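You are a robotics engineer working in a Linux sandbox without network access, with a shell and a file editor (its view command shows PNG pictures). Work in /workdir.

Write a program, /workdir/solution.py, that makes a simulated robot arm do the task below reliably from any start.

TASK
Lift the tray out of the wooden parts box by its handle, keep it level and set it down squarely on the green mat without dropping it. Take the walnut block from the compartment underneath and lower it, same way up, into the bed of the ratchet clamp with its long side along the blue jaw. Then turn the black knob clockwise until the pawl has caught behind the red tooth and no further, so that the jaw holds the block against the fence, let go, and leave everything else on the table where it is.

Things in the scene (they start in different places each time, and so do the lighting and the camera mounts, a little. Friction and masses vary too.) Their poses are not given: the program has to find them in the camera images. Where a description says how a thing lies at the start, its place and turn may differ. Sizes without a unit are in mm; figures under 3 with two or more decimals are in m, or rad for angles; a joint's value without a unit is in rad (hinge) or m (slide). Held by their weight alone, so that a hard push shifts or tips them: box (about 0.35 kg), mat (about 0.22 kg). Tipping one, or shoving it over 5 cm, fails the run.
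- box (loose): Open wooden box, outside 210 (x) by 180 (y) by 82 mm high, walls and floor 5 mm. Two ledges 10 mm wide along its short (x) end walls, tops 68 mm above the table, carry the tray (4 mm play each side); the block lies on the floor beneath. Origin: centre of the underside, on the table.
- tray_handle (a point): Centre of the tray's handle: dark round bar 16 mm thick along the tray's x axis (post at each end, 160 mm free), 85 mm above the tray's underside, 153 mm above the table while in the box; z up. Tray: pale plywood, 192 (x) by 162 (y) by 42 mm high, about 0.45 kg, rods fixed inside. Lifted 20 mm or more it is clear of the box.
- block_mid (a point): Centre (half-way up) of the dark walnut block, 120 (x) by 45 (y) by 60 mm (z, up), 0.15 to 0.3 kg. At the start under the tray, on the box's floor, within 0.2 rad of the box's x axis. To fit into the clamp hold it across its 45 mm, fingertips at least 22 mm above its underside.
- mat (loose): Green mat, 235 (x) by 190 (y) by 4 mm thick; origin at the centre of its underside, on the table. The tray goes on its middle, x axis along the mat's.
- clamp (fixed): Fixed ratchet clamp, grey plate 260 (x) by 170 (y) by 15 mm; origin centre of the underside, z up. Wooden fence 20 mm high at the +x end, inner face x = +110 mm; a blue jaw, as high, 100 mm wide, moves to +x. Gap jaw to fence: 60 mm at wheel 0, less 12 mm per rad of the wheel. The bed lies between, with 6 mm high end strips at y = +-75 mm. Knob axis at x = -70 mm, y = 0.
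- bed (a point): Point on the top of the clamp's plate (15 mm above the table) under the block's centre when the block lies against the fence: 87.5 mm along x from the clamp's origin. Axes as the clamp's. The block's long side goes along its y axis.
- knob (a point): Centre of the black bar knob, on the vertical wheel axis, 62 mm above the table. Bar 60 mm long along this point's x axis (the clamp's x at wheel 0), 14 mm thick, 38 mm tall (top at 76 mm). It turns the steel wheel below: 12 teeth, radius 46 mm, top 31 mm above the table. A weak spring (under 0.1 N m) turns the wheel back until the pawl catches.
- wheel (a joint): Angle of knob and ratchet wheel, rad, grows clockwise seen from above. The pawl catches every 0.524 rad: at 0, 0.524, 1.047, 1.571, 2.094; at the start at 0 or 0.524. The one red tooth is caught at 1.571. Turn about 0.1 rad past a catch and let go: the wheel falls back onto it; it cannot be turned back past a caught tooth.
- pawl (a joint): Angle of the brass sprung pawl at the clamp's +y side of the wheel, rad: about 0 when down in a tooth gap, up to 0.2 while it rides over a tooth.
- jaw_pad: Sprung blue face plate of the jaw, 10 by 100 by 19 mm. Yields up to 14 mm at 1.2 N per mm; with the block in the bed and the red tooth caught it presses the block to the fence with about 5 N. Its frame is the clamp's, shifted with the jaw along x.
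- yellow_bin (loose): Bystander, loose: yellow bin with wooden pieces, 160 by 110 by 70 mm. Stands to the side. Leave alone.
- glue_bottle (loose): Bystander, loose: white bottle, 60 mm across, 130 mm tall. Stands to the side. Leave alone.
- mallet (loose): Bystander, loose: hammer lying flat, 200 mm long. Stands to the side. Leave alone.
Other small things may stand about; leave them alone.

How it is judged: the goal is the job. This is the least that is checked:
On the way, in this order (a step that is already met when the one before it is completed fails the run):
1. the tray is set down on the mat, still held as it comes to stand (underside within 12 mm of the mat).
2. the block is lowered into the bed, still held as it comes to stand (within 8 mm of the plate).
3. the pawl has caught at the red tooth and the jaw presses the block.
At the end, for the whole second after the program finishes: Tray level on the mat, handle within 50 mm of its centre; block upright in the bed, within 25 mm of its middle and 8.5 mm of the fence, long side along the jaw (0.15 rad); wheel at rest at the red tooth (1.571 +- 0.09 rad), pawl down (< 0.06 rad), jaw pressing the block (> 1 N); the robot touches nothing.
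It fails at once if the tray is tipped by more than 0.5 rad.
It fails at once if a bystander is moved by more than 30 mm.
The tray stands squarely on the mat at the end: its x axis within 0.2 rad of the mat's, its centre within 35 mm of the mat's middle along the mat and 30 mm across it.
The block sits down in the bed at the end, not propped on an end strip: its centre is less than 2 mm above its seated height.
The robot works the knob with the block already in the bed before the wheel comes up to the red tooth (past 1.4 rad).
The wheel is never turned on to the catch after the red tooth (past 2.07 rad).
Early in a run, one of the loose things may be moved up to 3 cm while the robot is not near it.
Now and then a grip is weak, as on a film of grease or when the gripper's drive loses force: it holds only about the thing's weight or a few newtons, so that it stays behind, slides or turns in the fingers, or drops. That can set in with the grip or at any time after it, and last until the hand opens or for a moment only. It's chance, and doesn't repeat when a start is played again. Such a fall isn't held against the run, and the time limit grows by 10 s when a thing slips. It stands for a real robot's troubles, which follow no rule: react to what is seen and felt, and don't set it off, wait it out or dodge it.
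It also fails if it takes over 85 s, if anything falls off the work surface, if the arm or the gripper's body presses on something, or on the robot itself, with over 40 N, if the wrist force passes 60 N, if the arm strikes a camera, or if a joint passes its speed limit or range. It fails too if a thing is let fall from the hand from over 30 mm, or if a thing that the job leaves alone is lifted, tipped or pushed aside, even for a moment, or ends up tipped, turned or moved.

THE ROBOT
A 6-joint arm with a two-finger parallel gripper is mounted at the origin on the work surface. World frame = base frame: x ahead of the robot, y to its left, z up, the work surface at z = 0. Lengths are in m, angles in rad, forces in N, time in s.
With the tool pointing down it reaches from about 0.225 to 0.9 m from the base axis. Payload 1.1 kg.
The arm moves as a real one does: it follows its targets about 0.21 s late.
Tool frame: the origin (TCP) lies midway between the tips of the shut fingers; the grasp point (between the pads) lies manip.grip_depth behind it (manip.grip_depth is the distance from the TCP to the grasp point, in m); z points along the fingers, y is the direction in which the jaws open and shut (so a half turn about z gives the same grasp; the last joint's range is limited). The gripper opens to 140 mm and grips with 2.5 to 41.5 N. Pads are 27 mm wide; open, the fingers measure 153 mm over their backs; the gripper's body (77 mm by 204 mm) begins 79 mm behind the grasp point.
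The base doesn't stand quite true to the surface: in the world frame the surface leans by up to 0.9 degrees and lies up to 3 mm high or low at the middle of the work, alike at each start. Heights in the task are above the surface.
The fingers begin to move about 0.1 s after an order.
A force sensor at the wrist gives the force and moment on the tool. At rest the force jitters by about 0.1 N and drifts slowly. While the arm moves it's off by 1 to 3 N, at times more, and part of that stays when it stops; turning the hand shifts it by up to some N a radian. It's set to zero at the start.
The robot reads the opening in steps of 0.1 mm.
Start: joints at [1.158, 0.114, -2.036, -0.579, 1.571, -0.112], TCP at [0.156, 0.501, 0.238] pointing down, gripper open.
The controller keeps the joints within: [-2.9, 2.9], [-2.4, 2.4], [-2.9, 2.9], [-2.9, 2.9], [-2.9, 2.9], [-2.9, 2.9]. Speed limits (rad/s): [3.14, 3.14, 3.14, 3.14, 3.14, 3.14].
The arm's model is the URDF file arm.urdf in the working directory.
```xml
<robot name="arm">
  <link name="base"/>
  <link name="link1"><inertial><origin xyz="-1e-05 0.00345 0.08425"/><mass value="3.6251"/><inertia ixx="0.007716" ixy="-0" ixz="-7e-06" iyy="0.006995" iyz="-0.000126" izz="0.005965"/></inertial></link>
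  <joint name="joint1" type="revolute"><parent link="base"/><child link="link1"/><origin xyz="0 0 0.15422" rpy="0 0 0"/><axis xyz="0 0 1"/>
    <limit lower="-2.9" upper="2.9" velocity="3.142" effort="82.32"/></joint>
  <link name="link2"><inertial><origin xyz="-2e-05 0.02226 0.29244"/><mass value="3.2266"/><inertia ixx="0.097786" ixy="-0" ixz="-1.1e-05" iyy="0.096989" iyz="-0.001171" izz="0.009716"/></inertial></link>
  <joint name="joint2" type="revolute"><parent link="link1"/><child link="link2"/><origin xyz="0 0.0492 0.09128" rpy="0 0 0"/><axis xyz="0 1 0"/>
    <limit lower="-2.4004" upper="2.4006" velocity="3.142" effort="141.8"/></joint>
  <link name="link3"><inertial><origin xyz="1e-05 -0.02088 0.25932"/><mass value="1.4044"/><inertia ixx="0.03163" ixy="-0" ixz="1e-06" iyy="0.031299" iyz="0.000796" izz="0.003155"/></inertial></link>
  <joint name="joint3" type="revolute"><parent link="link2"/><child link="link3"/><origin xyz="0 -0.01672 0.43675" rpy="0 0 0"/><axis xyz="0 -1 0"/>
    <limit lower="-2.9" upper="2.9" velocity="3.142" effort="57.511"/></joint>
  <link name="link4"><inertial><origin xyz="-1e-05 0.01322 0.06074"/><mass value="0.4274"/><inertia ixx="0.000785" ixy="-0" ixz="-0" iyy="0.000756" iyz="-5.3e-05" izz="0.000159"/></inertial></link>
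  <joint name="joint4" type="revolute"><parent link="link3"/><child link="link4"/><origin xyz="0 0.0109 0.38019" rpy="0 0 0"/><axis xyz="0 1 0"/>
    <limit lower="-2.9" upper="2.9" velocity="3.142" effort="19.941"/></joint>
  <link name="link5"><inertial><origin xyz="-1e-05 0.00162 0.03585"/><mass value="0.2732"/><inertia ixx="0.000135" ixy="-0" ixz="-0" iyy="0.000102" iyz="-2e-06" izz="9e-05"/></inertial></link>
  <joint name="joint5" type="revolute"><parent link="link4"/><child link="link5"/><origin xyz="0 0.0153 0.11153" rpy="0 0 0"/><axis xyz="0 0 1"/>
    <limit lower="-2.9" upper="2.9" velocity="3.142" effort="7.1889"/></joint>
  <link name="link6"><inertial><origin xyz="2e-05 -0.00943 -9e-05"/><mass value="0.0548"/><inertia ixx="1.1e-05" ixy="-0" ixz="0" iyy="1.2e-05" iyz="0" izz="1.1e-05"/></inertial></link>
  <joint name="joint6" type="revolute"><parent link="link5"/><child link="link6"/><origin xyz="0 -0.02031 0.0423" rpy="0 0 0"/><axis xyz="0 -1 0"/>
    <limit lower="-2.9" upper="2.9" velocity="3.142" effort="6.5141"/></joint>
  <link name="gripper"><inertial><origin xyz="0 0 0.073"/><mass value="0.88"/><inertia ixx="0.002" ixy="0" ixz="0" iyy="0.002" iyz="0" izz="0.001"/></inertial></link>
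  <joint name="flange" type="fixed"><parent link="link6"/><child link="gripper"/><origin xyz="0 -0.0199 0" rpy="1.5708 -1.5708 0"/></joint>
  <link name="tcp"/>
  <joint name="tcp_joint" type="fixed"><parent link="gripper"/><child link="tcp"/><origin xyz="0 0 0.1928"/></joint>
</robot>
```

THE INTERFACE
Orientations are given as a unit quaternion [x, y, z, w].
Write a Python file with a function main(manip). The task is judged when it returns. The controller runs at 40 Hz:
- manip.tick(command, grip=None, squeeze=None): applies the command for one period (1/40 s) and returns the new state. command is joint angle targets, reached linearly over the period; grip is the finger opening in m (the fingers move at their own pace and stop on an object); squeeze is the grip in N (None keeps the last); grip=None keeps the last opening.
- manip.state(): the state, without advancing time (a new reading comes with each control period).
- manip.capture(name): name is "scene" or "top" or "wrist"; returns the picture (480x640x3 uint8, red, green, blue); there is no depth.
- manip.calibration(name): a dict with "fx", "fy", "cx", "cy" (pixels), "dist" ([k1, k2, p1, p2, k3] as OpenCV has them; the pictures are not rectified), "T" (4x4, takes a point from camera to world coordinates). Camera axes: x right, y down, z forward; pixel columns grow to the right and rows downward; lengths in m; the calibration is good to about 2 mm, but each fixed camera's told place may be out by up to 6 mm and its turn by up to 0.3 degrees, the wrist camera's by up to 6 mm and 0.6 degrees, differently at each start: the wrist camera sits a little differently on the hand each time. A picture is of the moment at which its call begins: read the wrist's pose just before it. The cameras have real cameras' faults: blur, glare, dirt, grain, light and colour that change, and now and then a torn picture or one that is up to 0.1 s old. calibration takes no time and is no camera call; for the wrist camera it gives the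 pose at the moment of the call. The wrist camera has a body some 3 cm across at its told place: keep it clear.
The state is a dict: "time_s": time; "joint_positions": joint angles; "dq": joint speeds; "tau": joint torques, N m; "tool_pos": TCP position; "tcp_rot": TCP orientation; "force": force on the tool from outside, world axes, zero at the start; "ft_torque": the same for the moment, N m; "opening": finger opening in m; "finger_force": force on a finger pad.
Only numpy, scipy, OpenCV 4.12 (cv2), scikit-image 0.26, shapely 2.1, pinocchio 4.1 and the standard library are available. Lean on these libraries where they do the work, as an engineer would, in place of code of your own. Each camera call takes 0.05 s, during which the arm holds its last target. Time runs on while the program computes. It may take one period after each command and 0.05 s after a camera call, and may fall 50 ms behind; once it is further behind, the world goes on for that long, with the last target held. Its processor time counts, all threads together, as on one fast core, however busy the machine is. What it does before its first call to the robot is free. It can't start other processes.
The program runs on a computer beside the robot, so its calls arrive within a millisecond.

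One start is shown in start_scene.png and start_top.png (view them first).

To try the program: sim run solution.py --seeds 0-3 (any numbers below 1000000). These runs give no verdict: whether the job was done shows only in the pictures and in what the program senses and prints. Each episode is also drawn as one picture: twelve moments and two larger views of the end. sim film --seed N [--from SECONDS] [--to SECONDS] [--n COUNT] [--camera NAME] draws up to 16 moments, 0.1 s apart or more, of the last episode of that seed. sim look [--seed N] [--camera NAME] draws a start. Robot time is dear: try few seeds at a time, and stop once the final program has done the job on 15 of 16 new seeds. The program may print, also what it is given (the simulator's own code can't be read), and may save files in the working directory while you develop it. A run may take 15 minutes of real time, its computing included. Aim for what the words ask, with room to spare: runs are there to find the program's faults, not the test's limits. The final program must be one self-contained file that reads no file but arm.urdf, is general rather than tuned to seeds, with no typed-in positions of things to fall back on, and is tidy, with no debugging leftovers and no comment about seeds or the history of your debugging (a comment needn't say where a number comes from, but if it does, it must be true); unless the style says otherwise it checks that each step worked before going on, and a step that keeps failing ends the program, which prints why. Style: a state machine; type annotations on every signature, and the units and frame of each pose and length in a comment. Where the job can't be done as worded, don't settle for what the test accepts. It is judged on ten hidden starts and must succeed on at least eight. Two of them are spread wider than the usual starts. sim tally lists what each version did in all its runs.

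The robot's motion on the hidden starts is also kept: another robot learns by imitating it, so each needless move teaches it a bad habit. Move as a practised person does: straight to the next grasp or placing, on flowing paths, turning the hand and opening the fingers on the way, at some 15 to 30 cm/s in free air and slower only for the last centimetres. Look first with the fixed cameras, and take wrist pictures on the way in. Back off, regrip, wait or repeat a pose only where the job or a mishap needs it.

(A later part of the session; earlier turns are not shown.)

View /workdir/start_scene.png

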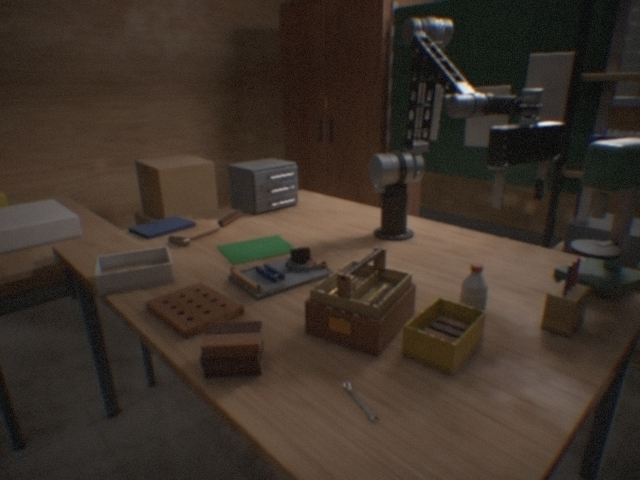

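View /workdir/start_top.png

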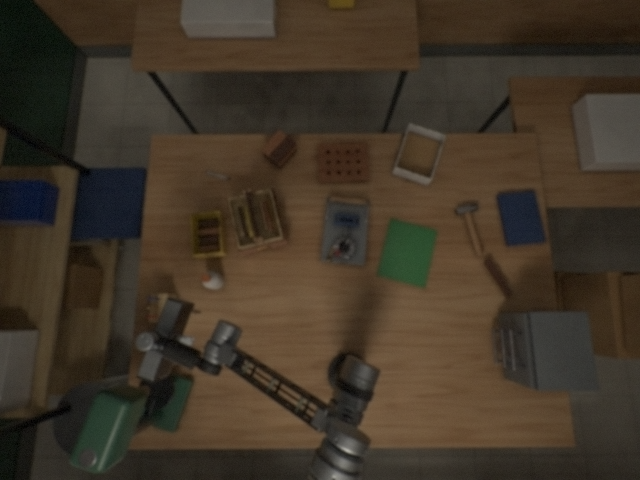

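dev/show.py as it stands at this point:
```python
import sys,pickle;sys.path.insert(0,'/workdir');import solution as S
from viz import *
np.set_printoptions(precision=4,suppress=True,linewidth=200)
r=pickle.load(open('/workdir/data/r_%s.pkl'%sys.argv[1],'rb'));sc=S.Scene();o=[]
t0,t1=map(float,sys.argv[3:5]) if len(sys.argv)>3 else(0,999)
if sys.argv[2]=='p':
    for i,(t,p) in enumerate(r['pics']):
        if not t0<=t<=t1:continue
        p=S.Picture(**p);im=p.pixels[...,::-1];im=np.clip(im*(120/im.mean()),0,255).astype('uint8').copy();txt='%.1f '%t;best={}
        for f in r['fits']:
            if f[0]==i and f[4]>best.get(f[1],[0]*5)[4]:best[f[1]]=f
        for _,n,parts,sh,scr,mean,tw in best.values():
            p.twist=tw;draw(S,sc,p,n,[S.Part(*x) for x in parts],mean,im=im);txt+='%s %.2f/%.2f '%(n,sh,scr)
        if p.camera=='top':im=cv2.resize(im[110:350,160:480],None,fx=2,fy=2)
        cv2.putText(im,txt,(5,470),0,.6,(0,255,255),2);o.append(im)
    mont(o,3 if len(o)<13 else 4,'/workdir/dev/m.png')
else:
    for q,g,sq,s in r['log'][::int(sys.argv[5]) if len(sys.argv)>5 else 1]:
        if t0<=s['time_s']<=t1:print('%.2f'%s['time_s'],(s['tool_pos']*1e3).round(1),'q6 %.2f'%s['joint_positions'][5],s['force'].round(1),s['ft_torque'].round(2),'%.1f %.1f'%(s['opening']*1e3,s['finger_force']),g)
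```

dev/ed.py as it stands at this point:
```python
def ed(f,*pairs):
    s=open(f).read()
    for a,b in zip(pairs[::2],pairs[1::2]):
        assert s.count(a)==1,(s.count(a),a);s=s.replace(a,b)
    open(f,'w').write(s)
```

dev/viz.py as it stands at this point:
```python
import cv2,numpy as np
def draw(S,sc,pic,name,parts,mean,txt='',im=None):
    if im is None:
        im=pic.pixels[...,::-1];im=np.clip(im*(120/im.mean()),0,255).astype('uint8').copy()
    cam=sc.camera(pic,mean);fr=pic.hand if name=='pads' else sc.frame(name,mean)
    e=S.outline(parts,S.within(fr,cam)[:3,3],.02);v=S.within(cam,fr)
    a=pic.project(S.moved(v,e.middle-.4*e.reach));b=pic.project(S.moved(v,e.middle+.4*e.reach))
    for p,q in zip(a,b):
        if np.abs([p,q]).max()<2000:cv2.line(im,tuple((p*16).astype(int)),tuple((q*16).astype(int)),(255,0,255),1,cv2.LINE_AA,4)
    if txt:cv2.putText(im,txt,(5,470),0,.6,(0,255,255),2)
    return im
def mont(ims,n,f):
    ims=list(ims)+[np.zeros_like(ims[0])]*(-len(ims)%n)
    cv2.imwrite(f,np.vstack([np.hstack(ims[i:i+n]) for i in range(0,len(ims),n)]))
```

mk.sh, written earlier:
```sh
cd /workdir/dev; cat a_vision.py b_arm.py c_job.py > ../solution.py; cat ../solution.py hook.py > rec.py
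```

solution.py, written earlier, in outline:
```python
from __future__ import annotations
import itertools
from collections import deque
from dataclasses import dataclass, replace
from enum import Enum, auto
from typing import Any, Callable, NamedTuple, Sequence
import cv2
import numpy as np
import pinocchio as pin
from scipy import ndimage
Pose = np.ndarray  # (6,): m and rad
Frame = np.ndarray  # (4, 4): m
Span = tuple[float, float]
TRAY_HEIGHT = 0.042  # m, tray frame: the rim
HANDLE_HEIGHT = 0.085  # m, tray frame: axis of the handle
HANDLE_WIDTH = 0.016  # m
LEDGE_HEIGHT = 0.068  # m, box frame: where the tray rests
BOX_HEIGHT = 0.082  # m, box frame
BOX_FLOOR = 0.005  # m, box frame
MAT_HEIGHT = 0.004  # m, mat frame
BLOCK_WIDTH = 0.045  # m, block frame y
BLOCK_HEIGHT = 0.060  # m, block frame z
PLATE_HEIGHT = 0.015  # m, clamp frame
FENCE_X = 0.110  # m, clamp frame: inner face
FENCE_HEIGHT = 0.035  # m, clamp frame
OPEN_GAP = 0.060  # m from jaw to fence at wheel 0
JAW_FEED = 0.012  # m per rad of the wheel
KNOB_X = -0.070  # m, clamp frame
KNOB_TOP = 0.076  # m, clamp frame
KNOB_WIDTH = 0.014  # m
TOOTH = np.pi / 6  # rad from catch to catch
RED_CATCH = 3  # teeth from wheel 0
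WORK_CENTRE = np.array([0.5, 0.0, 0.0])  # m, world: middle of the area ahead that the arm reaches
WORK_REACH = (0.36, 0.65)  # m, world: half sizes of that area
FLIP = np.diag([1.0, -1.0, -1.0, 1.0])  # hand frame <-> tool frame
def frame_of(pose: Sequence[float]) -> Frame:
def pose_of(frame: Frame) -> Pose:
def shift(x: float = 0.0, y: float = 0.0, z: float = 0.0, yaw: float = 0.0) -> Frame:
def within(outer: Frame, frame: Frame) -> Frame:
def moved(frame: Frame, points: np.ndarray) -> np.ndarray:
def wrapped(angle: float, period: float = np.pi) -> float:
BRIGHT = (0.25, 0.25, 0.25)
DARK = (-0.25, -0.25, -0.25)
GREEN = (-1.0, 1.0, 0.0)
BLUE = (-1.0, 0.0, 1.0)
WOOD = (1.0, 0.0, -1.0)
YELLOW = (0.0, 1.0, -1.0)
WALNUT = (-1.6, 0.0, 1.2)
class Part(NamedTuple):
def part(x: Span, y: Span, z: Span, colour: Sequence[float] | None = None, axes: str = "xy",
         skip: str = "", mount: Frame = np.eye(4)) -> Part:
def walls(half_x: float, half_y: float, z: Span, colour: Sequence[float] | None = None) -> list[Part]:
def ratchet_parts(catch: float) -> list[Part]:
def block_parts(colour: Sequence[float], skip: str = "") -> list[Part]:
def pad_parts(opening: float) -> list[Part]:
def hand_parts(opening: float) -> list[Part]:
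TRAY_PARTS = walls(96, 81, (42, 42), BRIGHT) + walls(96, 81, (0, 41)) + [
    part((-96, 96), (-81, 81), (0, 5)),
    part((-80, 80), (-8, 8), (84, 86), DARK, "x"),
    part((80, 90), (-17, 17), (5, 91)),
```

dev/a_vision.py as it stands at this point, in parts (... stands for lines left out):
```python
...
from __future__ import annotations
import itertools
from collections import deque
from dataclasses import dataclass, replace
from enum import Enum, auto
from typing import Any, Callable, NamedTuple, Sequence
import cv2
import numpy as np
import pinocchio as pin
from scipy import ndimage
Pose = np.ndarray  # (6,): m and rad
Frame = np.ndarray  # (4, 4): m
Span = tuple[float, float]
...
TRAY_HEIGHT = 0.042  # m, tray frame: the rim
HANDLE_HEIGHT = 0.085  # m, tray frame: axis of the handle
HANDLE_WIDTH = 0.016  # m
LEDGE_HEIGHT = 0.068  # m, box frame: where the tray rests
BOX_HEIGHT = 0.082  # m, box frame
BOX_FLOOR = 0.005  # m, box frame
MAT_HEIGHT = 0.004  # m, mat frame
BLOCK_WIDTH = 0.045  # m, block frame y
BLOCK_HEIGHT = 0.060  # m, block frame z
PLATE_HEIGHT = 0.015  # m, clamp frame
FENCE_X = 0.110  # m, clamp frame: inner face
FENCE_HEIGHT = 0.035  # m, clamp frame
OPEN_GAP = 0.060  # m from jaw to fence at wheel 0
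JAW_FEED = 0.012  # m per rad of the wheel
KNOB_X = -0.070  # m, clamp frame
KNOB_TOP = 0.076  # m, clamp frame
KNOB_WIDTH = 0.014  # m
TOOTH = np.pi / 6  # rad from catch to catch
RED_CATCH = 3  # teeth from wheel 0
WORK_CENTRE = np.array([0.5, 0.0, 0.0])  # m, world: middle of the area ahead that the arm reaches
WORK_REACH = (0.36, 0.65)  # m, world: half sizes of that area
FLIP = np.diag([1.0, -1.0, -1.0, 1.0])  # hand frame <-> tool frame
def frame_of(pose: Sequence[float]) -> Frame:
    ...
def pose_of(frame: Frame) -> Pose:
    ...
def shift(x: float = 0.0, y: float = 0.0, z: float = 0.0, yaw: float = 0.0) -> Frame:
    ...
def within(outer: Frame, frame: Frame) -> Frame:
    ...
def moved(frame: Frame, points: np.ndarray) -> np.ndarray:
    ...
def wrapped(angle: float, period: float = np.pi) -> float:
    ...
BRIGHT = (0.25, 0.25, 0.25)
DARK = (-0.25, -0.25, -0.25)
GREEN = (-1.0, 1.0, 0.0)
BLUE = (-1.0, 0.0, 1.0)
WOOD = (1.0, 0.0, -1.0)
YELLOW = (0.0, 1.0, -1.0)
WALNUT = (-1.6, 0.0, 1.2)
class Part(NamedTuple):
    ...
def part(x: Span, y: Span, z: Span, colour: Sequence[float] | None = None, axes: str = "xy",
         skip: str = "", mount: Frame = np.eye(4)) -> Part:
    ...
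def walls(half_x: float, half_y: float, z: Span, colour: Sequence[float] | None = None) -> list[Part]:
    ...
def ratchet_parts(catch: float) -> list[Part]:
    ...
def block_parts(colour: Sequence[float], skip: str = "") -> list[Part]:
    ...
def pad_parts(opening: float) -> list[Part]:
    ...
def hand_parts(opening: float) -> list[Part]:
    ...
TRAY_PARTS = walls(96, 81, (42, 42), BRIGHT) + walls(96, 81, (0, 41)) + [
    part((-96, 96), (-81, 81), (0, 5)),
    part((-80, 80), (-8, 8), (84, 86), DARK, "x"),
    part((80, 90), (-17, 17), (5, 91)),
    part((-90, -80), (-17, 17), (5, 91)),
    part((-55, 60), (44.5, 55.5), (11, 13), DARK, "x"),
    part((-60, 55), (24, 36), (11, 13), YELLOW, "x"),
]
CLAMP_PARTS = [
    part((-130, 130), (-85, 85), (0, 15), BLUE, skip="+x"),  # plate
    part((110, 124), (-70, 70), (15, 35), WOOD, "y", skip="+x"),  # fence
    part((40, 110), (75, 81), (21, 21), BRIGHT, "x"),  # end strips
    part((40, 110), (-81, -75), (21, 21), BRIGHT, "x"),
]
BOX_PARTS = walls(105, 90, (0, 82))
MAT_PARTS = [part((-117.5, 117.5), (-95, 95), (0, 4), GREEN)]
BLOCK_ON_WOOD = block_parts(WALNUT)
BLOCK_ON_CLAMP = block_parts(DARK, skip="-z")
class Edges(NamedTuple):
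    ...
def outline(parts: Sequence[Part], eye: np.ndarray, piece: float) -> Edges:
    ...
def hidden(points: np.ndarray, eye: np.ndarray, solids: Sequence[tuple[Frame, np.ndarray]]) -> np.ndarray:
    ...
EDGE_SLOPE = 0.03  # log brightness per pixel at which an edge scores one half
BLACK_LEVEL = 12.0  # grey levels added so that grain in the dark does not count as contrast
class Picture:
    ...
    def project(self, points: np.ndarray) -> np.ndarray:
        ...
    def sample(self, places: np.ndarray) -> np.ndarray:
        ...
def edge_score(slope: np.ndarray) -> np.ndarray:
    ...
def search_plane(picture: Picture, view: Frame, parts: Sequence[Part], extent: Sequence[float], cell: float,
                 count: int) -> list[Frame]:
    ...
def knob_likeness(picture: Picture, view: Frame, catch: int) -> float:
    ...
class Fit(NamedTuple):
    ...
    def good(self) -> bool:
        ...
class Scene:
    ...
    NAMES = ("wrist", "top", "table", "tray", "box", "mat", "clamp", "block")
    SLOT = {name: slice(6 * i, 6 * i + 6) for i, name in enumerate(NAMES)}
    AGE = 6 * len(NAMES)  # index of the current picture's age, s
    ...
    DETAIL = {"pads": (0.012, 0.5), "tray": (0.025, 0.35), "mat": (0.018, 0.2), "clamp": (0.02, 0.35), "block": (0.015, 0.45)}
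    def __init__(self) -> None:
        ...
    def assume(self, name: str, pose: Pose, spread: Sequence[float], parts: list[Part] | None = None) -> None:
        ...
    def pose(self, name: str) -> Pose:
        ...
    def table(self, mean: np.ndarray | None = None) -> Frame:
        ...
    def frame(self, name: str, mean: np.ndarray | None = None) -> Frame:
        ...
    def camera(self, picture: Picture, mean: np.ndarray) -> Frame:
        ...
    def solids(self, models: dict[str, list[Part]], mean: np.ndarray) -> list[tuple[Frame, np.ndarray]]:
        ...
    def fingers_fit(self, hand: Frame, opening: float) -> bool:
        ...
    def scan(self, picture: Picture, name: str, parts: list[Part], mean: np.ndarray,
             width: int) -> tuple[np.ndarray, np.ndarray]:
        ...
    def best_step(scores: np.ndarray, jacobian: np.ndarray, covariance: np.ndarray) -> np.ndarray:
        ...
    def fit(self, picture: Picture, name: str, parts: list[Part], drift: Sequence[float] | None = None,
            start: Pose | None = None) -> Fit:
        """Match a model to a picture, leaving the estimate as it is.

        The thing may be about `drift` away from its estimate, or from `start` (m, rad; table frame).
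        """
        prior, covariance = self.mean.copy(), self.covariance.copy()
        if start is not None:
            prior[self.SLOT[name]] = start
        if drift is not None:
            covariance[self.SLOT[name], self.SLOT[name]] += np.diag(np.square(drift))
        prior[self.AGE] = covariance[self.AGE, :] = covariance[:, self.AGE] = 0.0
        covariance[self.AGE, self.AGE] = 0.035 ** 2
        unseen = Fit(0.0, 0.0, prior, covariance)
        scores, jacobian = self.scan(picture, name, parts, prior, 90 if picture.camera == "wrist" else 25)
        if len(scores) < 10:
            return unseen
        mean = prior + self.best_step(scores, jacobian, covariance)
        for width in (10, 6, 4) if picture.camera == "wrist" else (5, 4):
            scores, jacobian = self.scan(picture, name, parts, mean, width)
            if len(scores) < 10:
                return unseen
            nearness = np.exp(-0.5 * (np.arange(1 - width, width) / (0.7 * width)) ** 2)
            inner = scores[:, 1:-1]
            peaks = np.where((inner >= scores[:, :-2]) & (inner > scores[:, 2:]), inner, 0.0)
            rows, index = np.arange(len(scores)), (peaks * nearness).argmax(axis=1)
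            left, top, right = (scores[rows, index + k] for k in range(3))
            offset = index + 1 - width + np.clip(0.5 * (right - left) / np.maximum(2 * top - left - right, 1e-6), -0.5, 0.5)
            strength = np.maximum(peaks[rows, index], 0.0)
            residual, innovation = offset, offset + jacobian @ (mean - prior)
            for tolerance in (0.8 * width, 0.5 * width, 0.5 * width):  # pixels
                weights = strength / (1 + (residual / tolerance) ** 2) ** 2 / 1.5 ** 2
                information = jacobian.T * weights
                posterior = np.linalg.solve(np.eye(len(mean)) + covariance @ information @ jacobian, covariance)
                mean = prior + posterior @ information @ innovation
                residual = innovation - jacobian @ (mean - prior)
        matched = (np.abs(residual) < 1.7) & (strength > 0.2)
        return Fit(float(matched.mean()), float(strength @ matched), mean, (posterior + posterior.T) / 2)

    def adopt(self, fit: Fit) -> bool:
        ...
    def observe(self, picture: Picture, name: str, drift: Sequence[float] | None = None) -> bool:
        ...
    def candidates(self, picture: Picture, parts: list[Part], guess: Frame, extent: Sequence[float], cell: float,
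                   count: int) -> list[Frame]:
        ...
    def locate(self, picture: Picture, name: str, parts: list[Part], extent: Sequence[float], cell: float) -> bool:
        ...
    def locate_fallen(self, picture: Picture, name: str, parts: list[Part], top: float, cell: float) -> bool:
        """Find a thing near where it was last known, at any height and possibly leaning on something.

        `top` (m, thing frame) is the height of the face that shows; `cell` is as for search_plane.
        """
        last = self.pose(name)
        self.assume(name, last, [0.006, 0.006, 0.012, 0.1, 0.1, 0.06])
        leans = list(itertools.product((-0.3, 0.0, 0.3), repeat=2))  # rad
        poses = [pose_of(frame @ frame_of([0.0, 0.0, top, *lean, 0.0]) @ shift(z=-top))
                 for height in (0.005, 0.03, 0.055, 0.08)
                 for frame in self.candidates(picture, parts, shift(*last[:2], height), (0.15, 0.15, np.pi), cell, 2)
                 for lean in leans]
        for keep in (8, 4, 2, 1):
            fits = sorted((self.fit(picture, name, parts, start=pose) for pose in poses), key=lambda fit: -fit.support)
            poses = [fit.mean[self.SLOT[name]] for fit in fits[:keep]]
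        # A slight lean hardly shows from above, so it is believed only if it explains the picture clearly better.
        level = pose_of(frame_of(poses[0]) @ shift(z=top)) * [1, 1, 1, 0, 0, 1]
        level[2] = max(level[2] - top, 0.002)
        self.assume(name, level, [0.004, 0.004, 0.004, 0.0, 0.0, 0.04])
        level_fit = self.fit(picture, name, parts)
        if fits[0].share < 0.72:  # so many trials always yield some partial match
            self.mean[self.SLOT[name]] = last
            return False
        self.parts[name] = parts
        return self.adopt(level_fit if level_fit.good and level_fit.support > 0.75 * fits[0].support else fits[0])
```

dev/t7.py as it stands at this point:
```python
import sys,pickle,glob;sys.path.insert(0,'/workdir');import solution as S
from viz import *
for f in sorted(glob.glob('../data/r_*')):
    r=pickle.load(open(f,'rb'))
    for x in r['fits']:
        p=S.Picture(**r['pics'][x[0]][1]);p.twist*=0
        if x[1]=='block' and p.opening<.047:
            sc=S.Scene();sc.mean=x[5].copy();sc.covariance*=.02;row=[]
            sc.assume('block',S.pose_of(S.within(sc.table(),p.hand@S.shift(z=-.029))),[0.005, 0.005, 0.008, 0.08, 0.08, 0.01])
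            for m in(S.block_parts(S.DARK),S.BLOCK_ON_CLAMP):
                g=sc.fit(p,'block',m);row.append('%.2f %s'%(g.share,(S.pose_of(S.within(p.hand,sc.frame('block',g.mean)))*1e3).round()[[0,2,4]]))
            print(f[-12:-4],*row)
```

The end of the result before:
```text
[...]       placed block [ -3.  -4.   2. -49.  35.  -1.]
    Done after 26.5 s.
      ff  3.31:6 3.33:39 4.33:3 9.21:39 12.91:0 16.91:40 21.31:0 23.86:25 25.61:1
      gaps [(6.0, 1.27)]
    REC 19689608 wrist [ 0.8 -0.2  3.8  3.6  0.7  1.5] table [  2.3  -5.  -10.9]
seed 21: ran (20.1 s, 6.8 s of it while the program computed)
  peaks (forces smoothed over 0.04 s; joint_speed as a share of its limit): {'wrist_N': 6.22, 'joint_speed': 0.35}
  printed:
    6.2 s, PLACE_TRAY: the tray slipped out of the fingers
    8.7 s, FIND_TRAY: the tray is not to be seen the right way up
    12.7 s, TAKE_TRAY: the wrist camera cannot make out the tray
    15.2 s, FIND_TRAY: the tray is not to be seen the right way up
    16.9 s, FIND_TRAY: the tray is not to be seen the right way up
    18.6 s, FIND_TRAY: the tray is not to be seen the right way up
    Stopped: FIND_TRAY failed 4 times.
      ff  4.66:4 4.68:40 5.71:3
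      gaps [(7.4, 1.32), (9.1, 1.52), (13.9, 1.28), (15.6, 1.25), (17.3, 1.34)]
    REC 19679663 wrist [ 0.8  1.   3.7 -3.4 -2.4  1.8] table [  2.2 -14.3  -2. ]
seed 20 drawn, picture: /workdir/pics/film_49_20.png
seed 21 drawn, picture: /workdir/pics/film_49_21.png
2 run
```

```bash
cd /workdir/dev; python show.py 19679663 p 7 14.5; cp m.png m2.png; python show.py 19689608 p 5.5 14;python -c "
import cv2,numpy as np
cv2.imwrite('m.png',np.vstack([cv2.imread('m2.png'),cv2.imread('m.png')]))"; python - <<'E'
import pickle,numpy as np
np.set_printoptions(precision=0,suppress=True,linewidth=200)
r=pickle.load(open('/workdir/data/r_19689608.pkl','rb'))
for f in r['fits']:
    if f[1]=='mat':print(f[0],round(f[3],2),round(f[4]),f[5][30:36]*1e3,round(f[5][-1],3))
r=pickle.load(open('/workdir/data/r_19679663.pkl','rb'));b={}
for f in r['fits']:
    if f[4]>b.get(f[:2],[0]*5)[4]:b[f[:2]]=f
for k,f in b.items():print(k,round(f[3],2),round(f[4]),f[5][18:24]*1e3)
E
```

View /workdir/dev/m.png

```text
1 1.0 36 [ 521. -200.    0.    0.    0.  586.] 0.0
1 1.0 36 [ 529. -200.    0.    0.    0.  586.] 0.0
1 1.0 36 [ 523. -192.    0.    0.    0.  586.] 0.0
5 1.0 36 [ 519. -227.    0.    0.    0.  590.] 0.0
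10 1.0 36 [ 519. -227.    0.    0.    0.  591.] 0.0
11 1.0 13 [ 521. -226.    0.    0.    0.  595.] -0.02
12 0.0 0 [ 521. -226.    0.    0.    0.  595.] 0.0
12 0.0 0 [ 521. -226.    0.    0.    0.  595.] 0.0
13 0.0 0 [ 521. -226.    0.    0.    0.  595.] 0.0
13 0.0 0 [ 521. -226.    0.    0.    0.  595.] 0.0
15 0.95 15 [ 517. -212.    0.    0.    0.  592.] 0.007
(1, 'pads') 0.6 10 [0. 0. 0. 0. 0. 0.]
(1, 'mat') 1.0 37 [0. 0. 0. 0. 0. 0.]
(1, 'tray') 0.73 42 [ 481. -173.   68.    0.    0.  -95.]
(1, 'clamp') 0.77 43 [ 479. -170.   68.    0.    0.  -93.]
(2, 'tray') 0.88 50 [ 468. -182.   68.    0.    0.  -97.]
(3, 'tray') 0.88 46 [ 467. -182.   68.    0.    0.  -95.]
(4, 'tray') 0.9 42 [ 466. -177.   68.    0.    0.  -84.]
(5, 'mat') 1.0 37 [ 466. -177.   68.    0.    0.  -84.]
(6, 'tray') 0.62 31 [ 496.  -67.   -5.  270.  -52. -103.]
(7, 'tray') 0.73 36 [ 497.  -60.   15.  578. -103.  -82.]
(8, 'tray') 0.43 22 [ 500.  -38.   16.  581. -109.  -86.]
(9, 'tray') 0.42 16 [ 497.  -36.   16.  581. -105. -131.]
(10, 'tray') 0.33 13 [ 501.  -31.   16.  583. -107.  -86.]
(11, 'tray') 0.33 14 [ 500.  -31.   17.  584. -112. -109.]
(12, 'tray') 0.39 14 [ 490.  -89.   15.  579. -102. -119.]
(13, 'tray') 0.68 30 [ 502.   -8.   11.   -8.  -64. -117.]
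(14, 'tray') 0.71 38 [ 492.  -76.   54. -409.   35. 3038.]
(15, 'tray') 0.7 38 [ 492.  -76.   54. -408.   36. 3038.]
```

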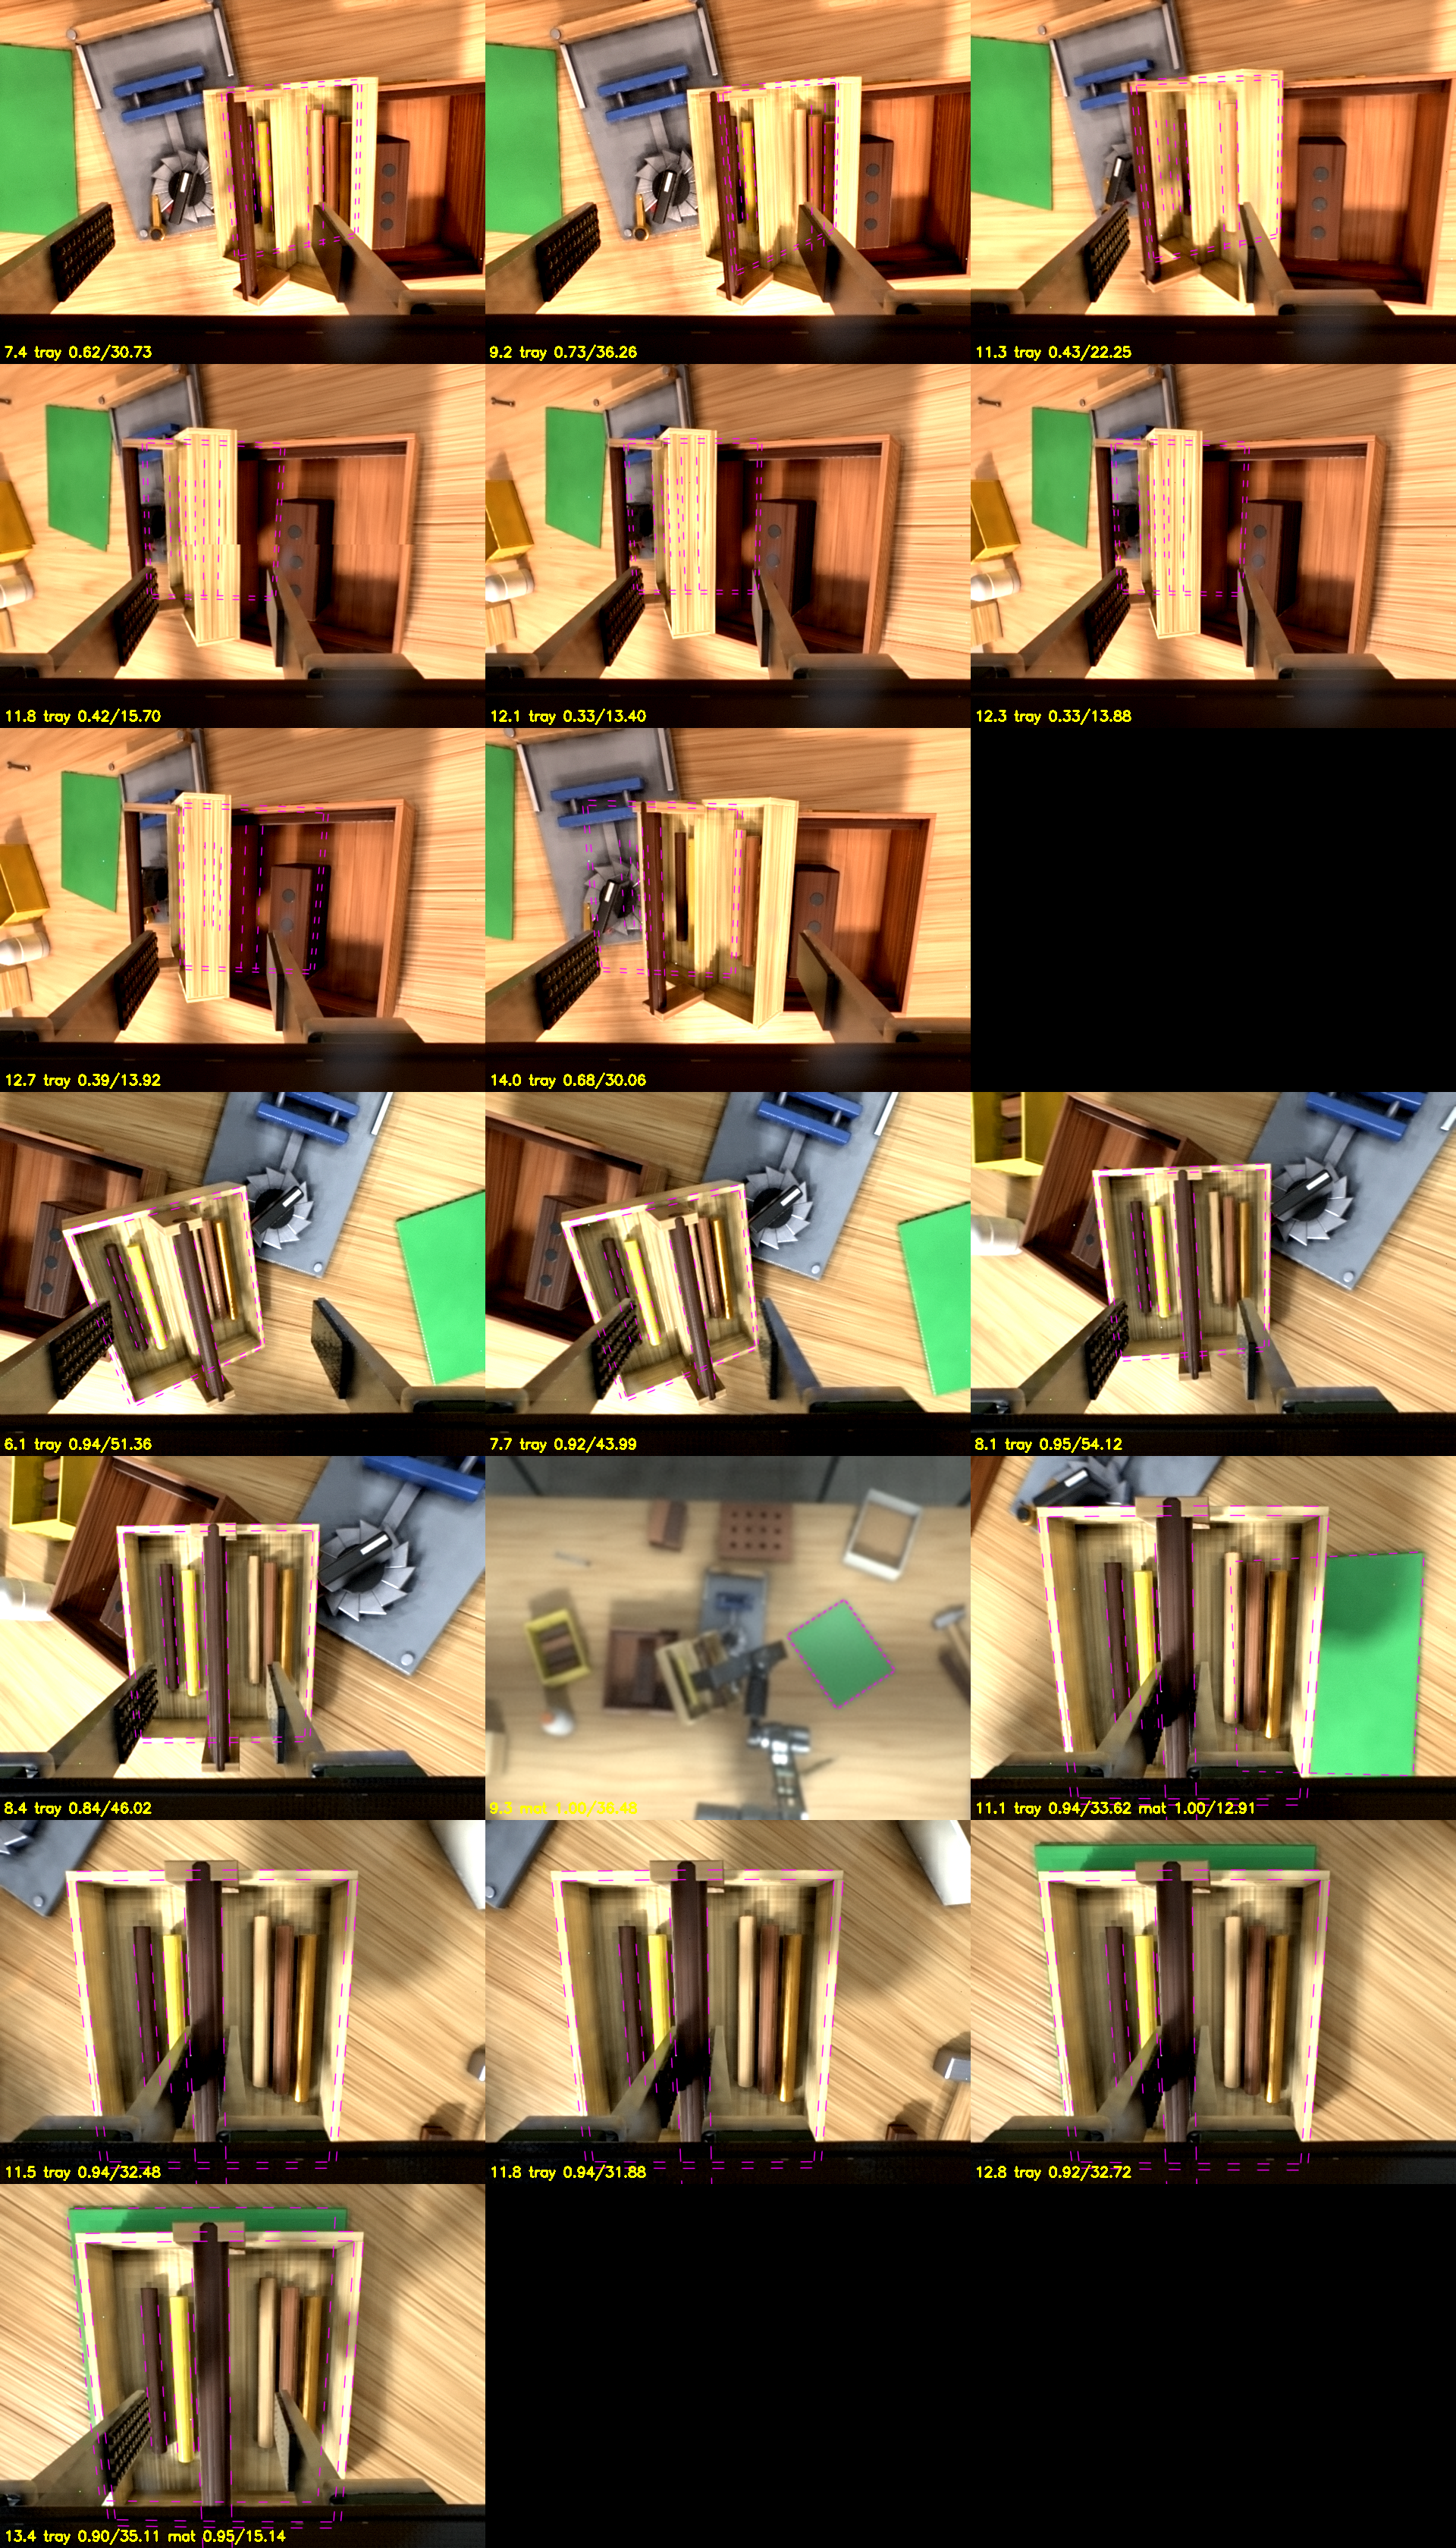

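```bash
cd /workdir/dev; python - <<'E'
from ed import ed
s=open('a_vision.py').read()
a=s.index('        leans = list(itertools.product');b=s.index('        # A slight lean')
s=s[:a]+'''        guesses = [(shift(*last[:2], height), np.pi) for height in (0.005, 0.03, 0.055, 0.08)]
        guesses += [(shift(*last[:2], 0.065, last[5]) @ frame_of([0, 0, 0, roll, 0, 0]), 0.45)
                    for roll in (-0.75, -0.5, 0.5, 0.75)]
        poses = [pose_of(frame @ frame_of([0.0, 0.0, top, *lean, 0.0]) @ shift(z=-top))
                 for guess, turn in guesses
                 for frame in self.candidates(picture, parts, guess, (0.15, 0.15, turn), cell, 2)
                 for lean in ((0.0, 0.0), (-0.25, 0.0), (0.25, 0.0), (0.0, -0.25), (0.0, 0.25))]
        corners = np.concatenate([moved(p.frame, p.half * list(itertools.product((-1, 1), repeat=3))) for p in parts])

        def merit(fit: Fit) -> float:
            """The fit's support, or nothing if it sinks the thing into the table."""
            return fit.support * (moved(frame_of(fit.mean[self.SLOT[name]]), corners)[:, 2].min() > -0.015)

        for keep in (10, 5, 2, 1):
            fits = sorted((self.fit(picture, name, parts, start=pose) for pose in poses), key=merit, reverse=True)
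            poses = [fit.mean[self.SLOT[name]] for fit in fits[:keep]]
'''+s[b:]
open('a_vision.py','w').write(s)
ed('a_vision.py','''        return Fit(float(matched''','''        if mean[self.AGE] < 0:  # a picture can be late, but not early
            mean = mean - posterior[self.AGE] * mean[self.AGE] / posterior[self.AGE, self.AGE]
        return Fit(float(matched''','fits[0].share < 0.72','fits[0].share < 0.75')
E
sh mk.sh; cat > t8.py <<'E'
import sys,pickle,glob;sys.path.insert(0,'/workdir');import solution as S
from viz import *
np.set_printoptions(precision=0,suppress=True,linewidth=200);o=[];pads=[]
for f in sorted(glob.glob('../data/r_*')):
    r=pickle.load(open(f,'rb'))
    if not r['fits']:continue
    x=r['fits'][0];pads.append((round(x[3],2),)+tuple(round(max(y[3] for y in r['fits'] if y[0]==1 and y[1]==n),2) for n in('tray','clamp')))
    if x[3]<.8:o.append(draw(S,S.Scene(),S.Picture(**r['pics'][0][1]),'pads',[S.Part(*y) for y in x[2]],x[5],f[-12:-4]))
    for i,(t,p) in enumerate(r['pics']):
        fs=[x for x in r['fits'] if x[0]==i]
        if len(fs)>30:
            p=S.Picture(**p);n=fs[0][1];sc=S.Scene();sc.mean=fs[0][5].copy();sc.covariance*=.05;sc.mean[sc.SLOT[n]]=S.pose_of(p.hand)
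            ok=any(sc.locate_fallen(p,n,m,*((.042,.003) if n=='tray' else(.06,.002))) for m in([S.TRAY_PARTS] if n=='tray' else[S.BLOCK_ON_WOOD,S.BLOCK_ON_CLAMP]))
            print(f,i,n,ok,sc.pose(n)*1e3)
            if '19679663' in f and i==6:o.append(draw(S,sc,p,n,S.TRAY_PARTS,sc.mean))
print(pads);mont(o,3,'m.png')
E
python t8.py
```

View /workdir/dev/m.png

```text
../data/r_19152028.pkl 7 tray True [ 581.   47.    7.    0.    0. -534.]
../data/r_19223974.pkl 16 block True [ 601.  240.    0.    0.    0. 2874.]
../data/r_19367083.pkl 6 tray True [ 479. -231.   83.    0.    0. -431.]
../data/r_19370364.pkl 6 tray True [606.  14.  83.   0.   0. 185.]
../data/r_19428226.pkl 13 block True [  644.    97.     1.     0.     0. -1366.]
../data/r_19429437.pkl 14 block True [ 557.  174.   -1.    0.    0. -967.]
../data/r_19432328.pkl 14 block True [ 568.  137.   10. -214.   27. -987.]
../data/r_19632021.pkl 13 block False [ 612.  131.  232.   -0.    0. -666.]
../data/r_19632021.pkl 14 block False [ 613.  133.  233.   -0.   -0. -667.]
../data/r_19632021.pkl 15 block False [ 613.  133.  233.   -0.    0. -667.]
../data/r_19632021.pkl 16 block False [ 613.  133.  233.   -0.    0. -667.]
../data/r_19679663.pkl 6 tray True [ 493.  -71.   71. -687.   43. -112.]
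../data/r_19679663.pkl 7 tray True [ 493.  -71.   71. -688.   43. -116.]
../data/r_19679663.pkl 13 tray True [ 493.  -75.   51. -390.   25. -106.]
../data/r_19679663.pkl 14 tray False [497. -60. 232.  -0.  -0. -81.]
../data/r_19679663.pkl 15 tray False [497. -60. 232.   0.   0. -81.]
../data/r_19689608.pkl 6 tray True [434. 165.  58. 510. -16. 435.]
[(0.8, 0.8, 0.91), (0.9, 0.84, 0.79), (0.85, 0.81, 0.71), (1.0, 0.85, 0.88), (0.95, 0.91, 0.8), (0.85, 0.8, 0.83), (0.85, 0.77, 0.81), (0.9, 0.58, 0.8), (0.9, 0.7, 0.78), (0.95, 0.8, 0.81), (0.9, 0.91, 0.82), (0.95, 0.79, 0.66), (0.95, 0.84, 0.83), (1.0, 0.8, 0.74), (1.0, 0.76, 0.78), (1.0, 0.81, 0.78), (0.95, 0.83, 0.77), (0.75, 0.85, 0.81), (0.95, 0.75, 0.76), (0.85, 0.89, 0.81), (0.6, 0.73, 0.77), (0.85, 0.88, 0.74)]
```

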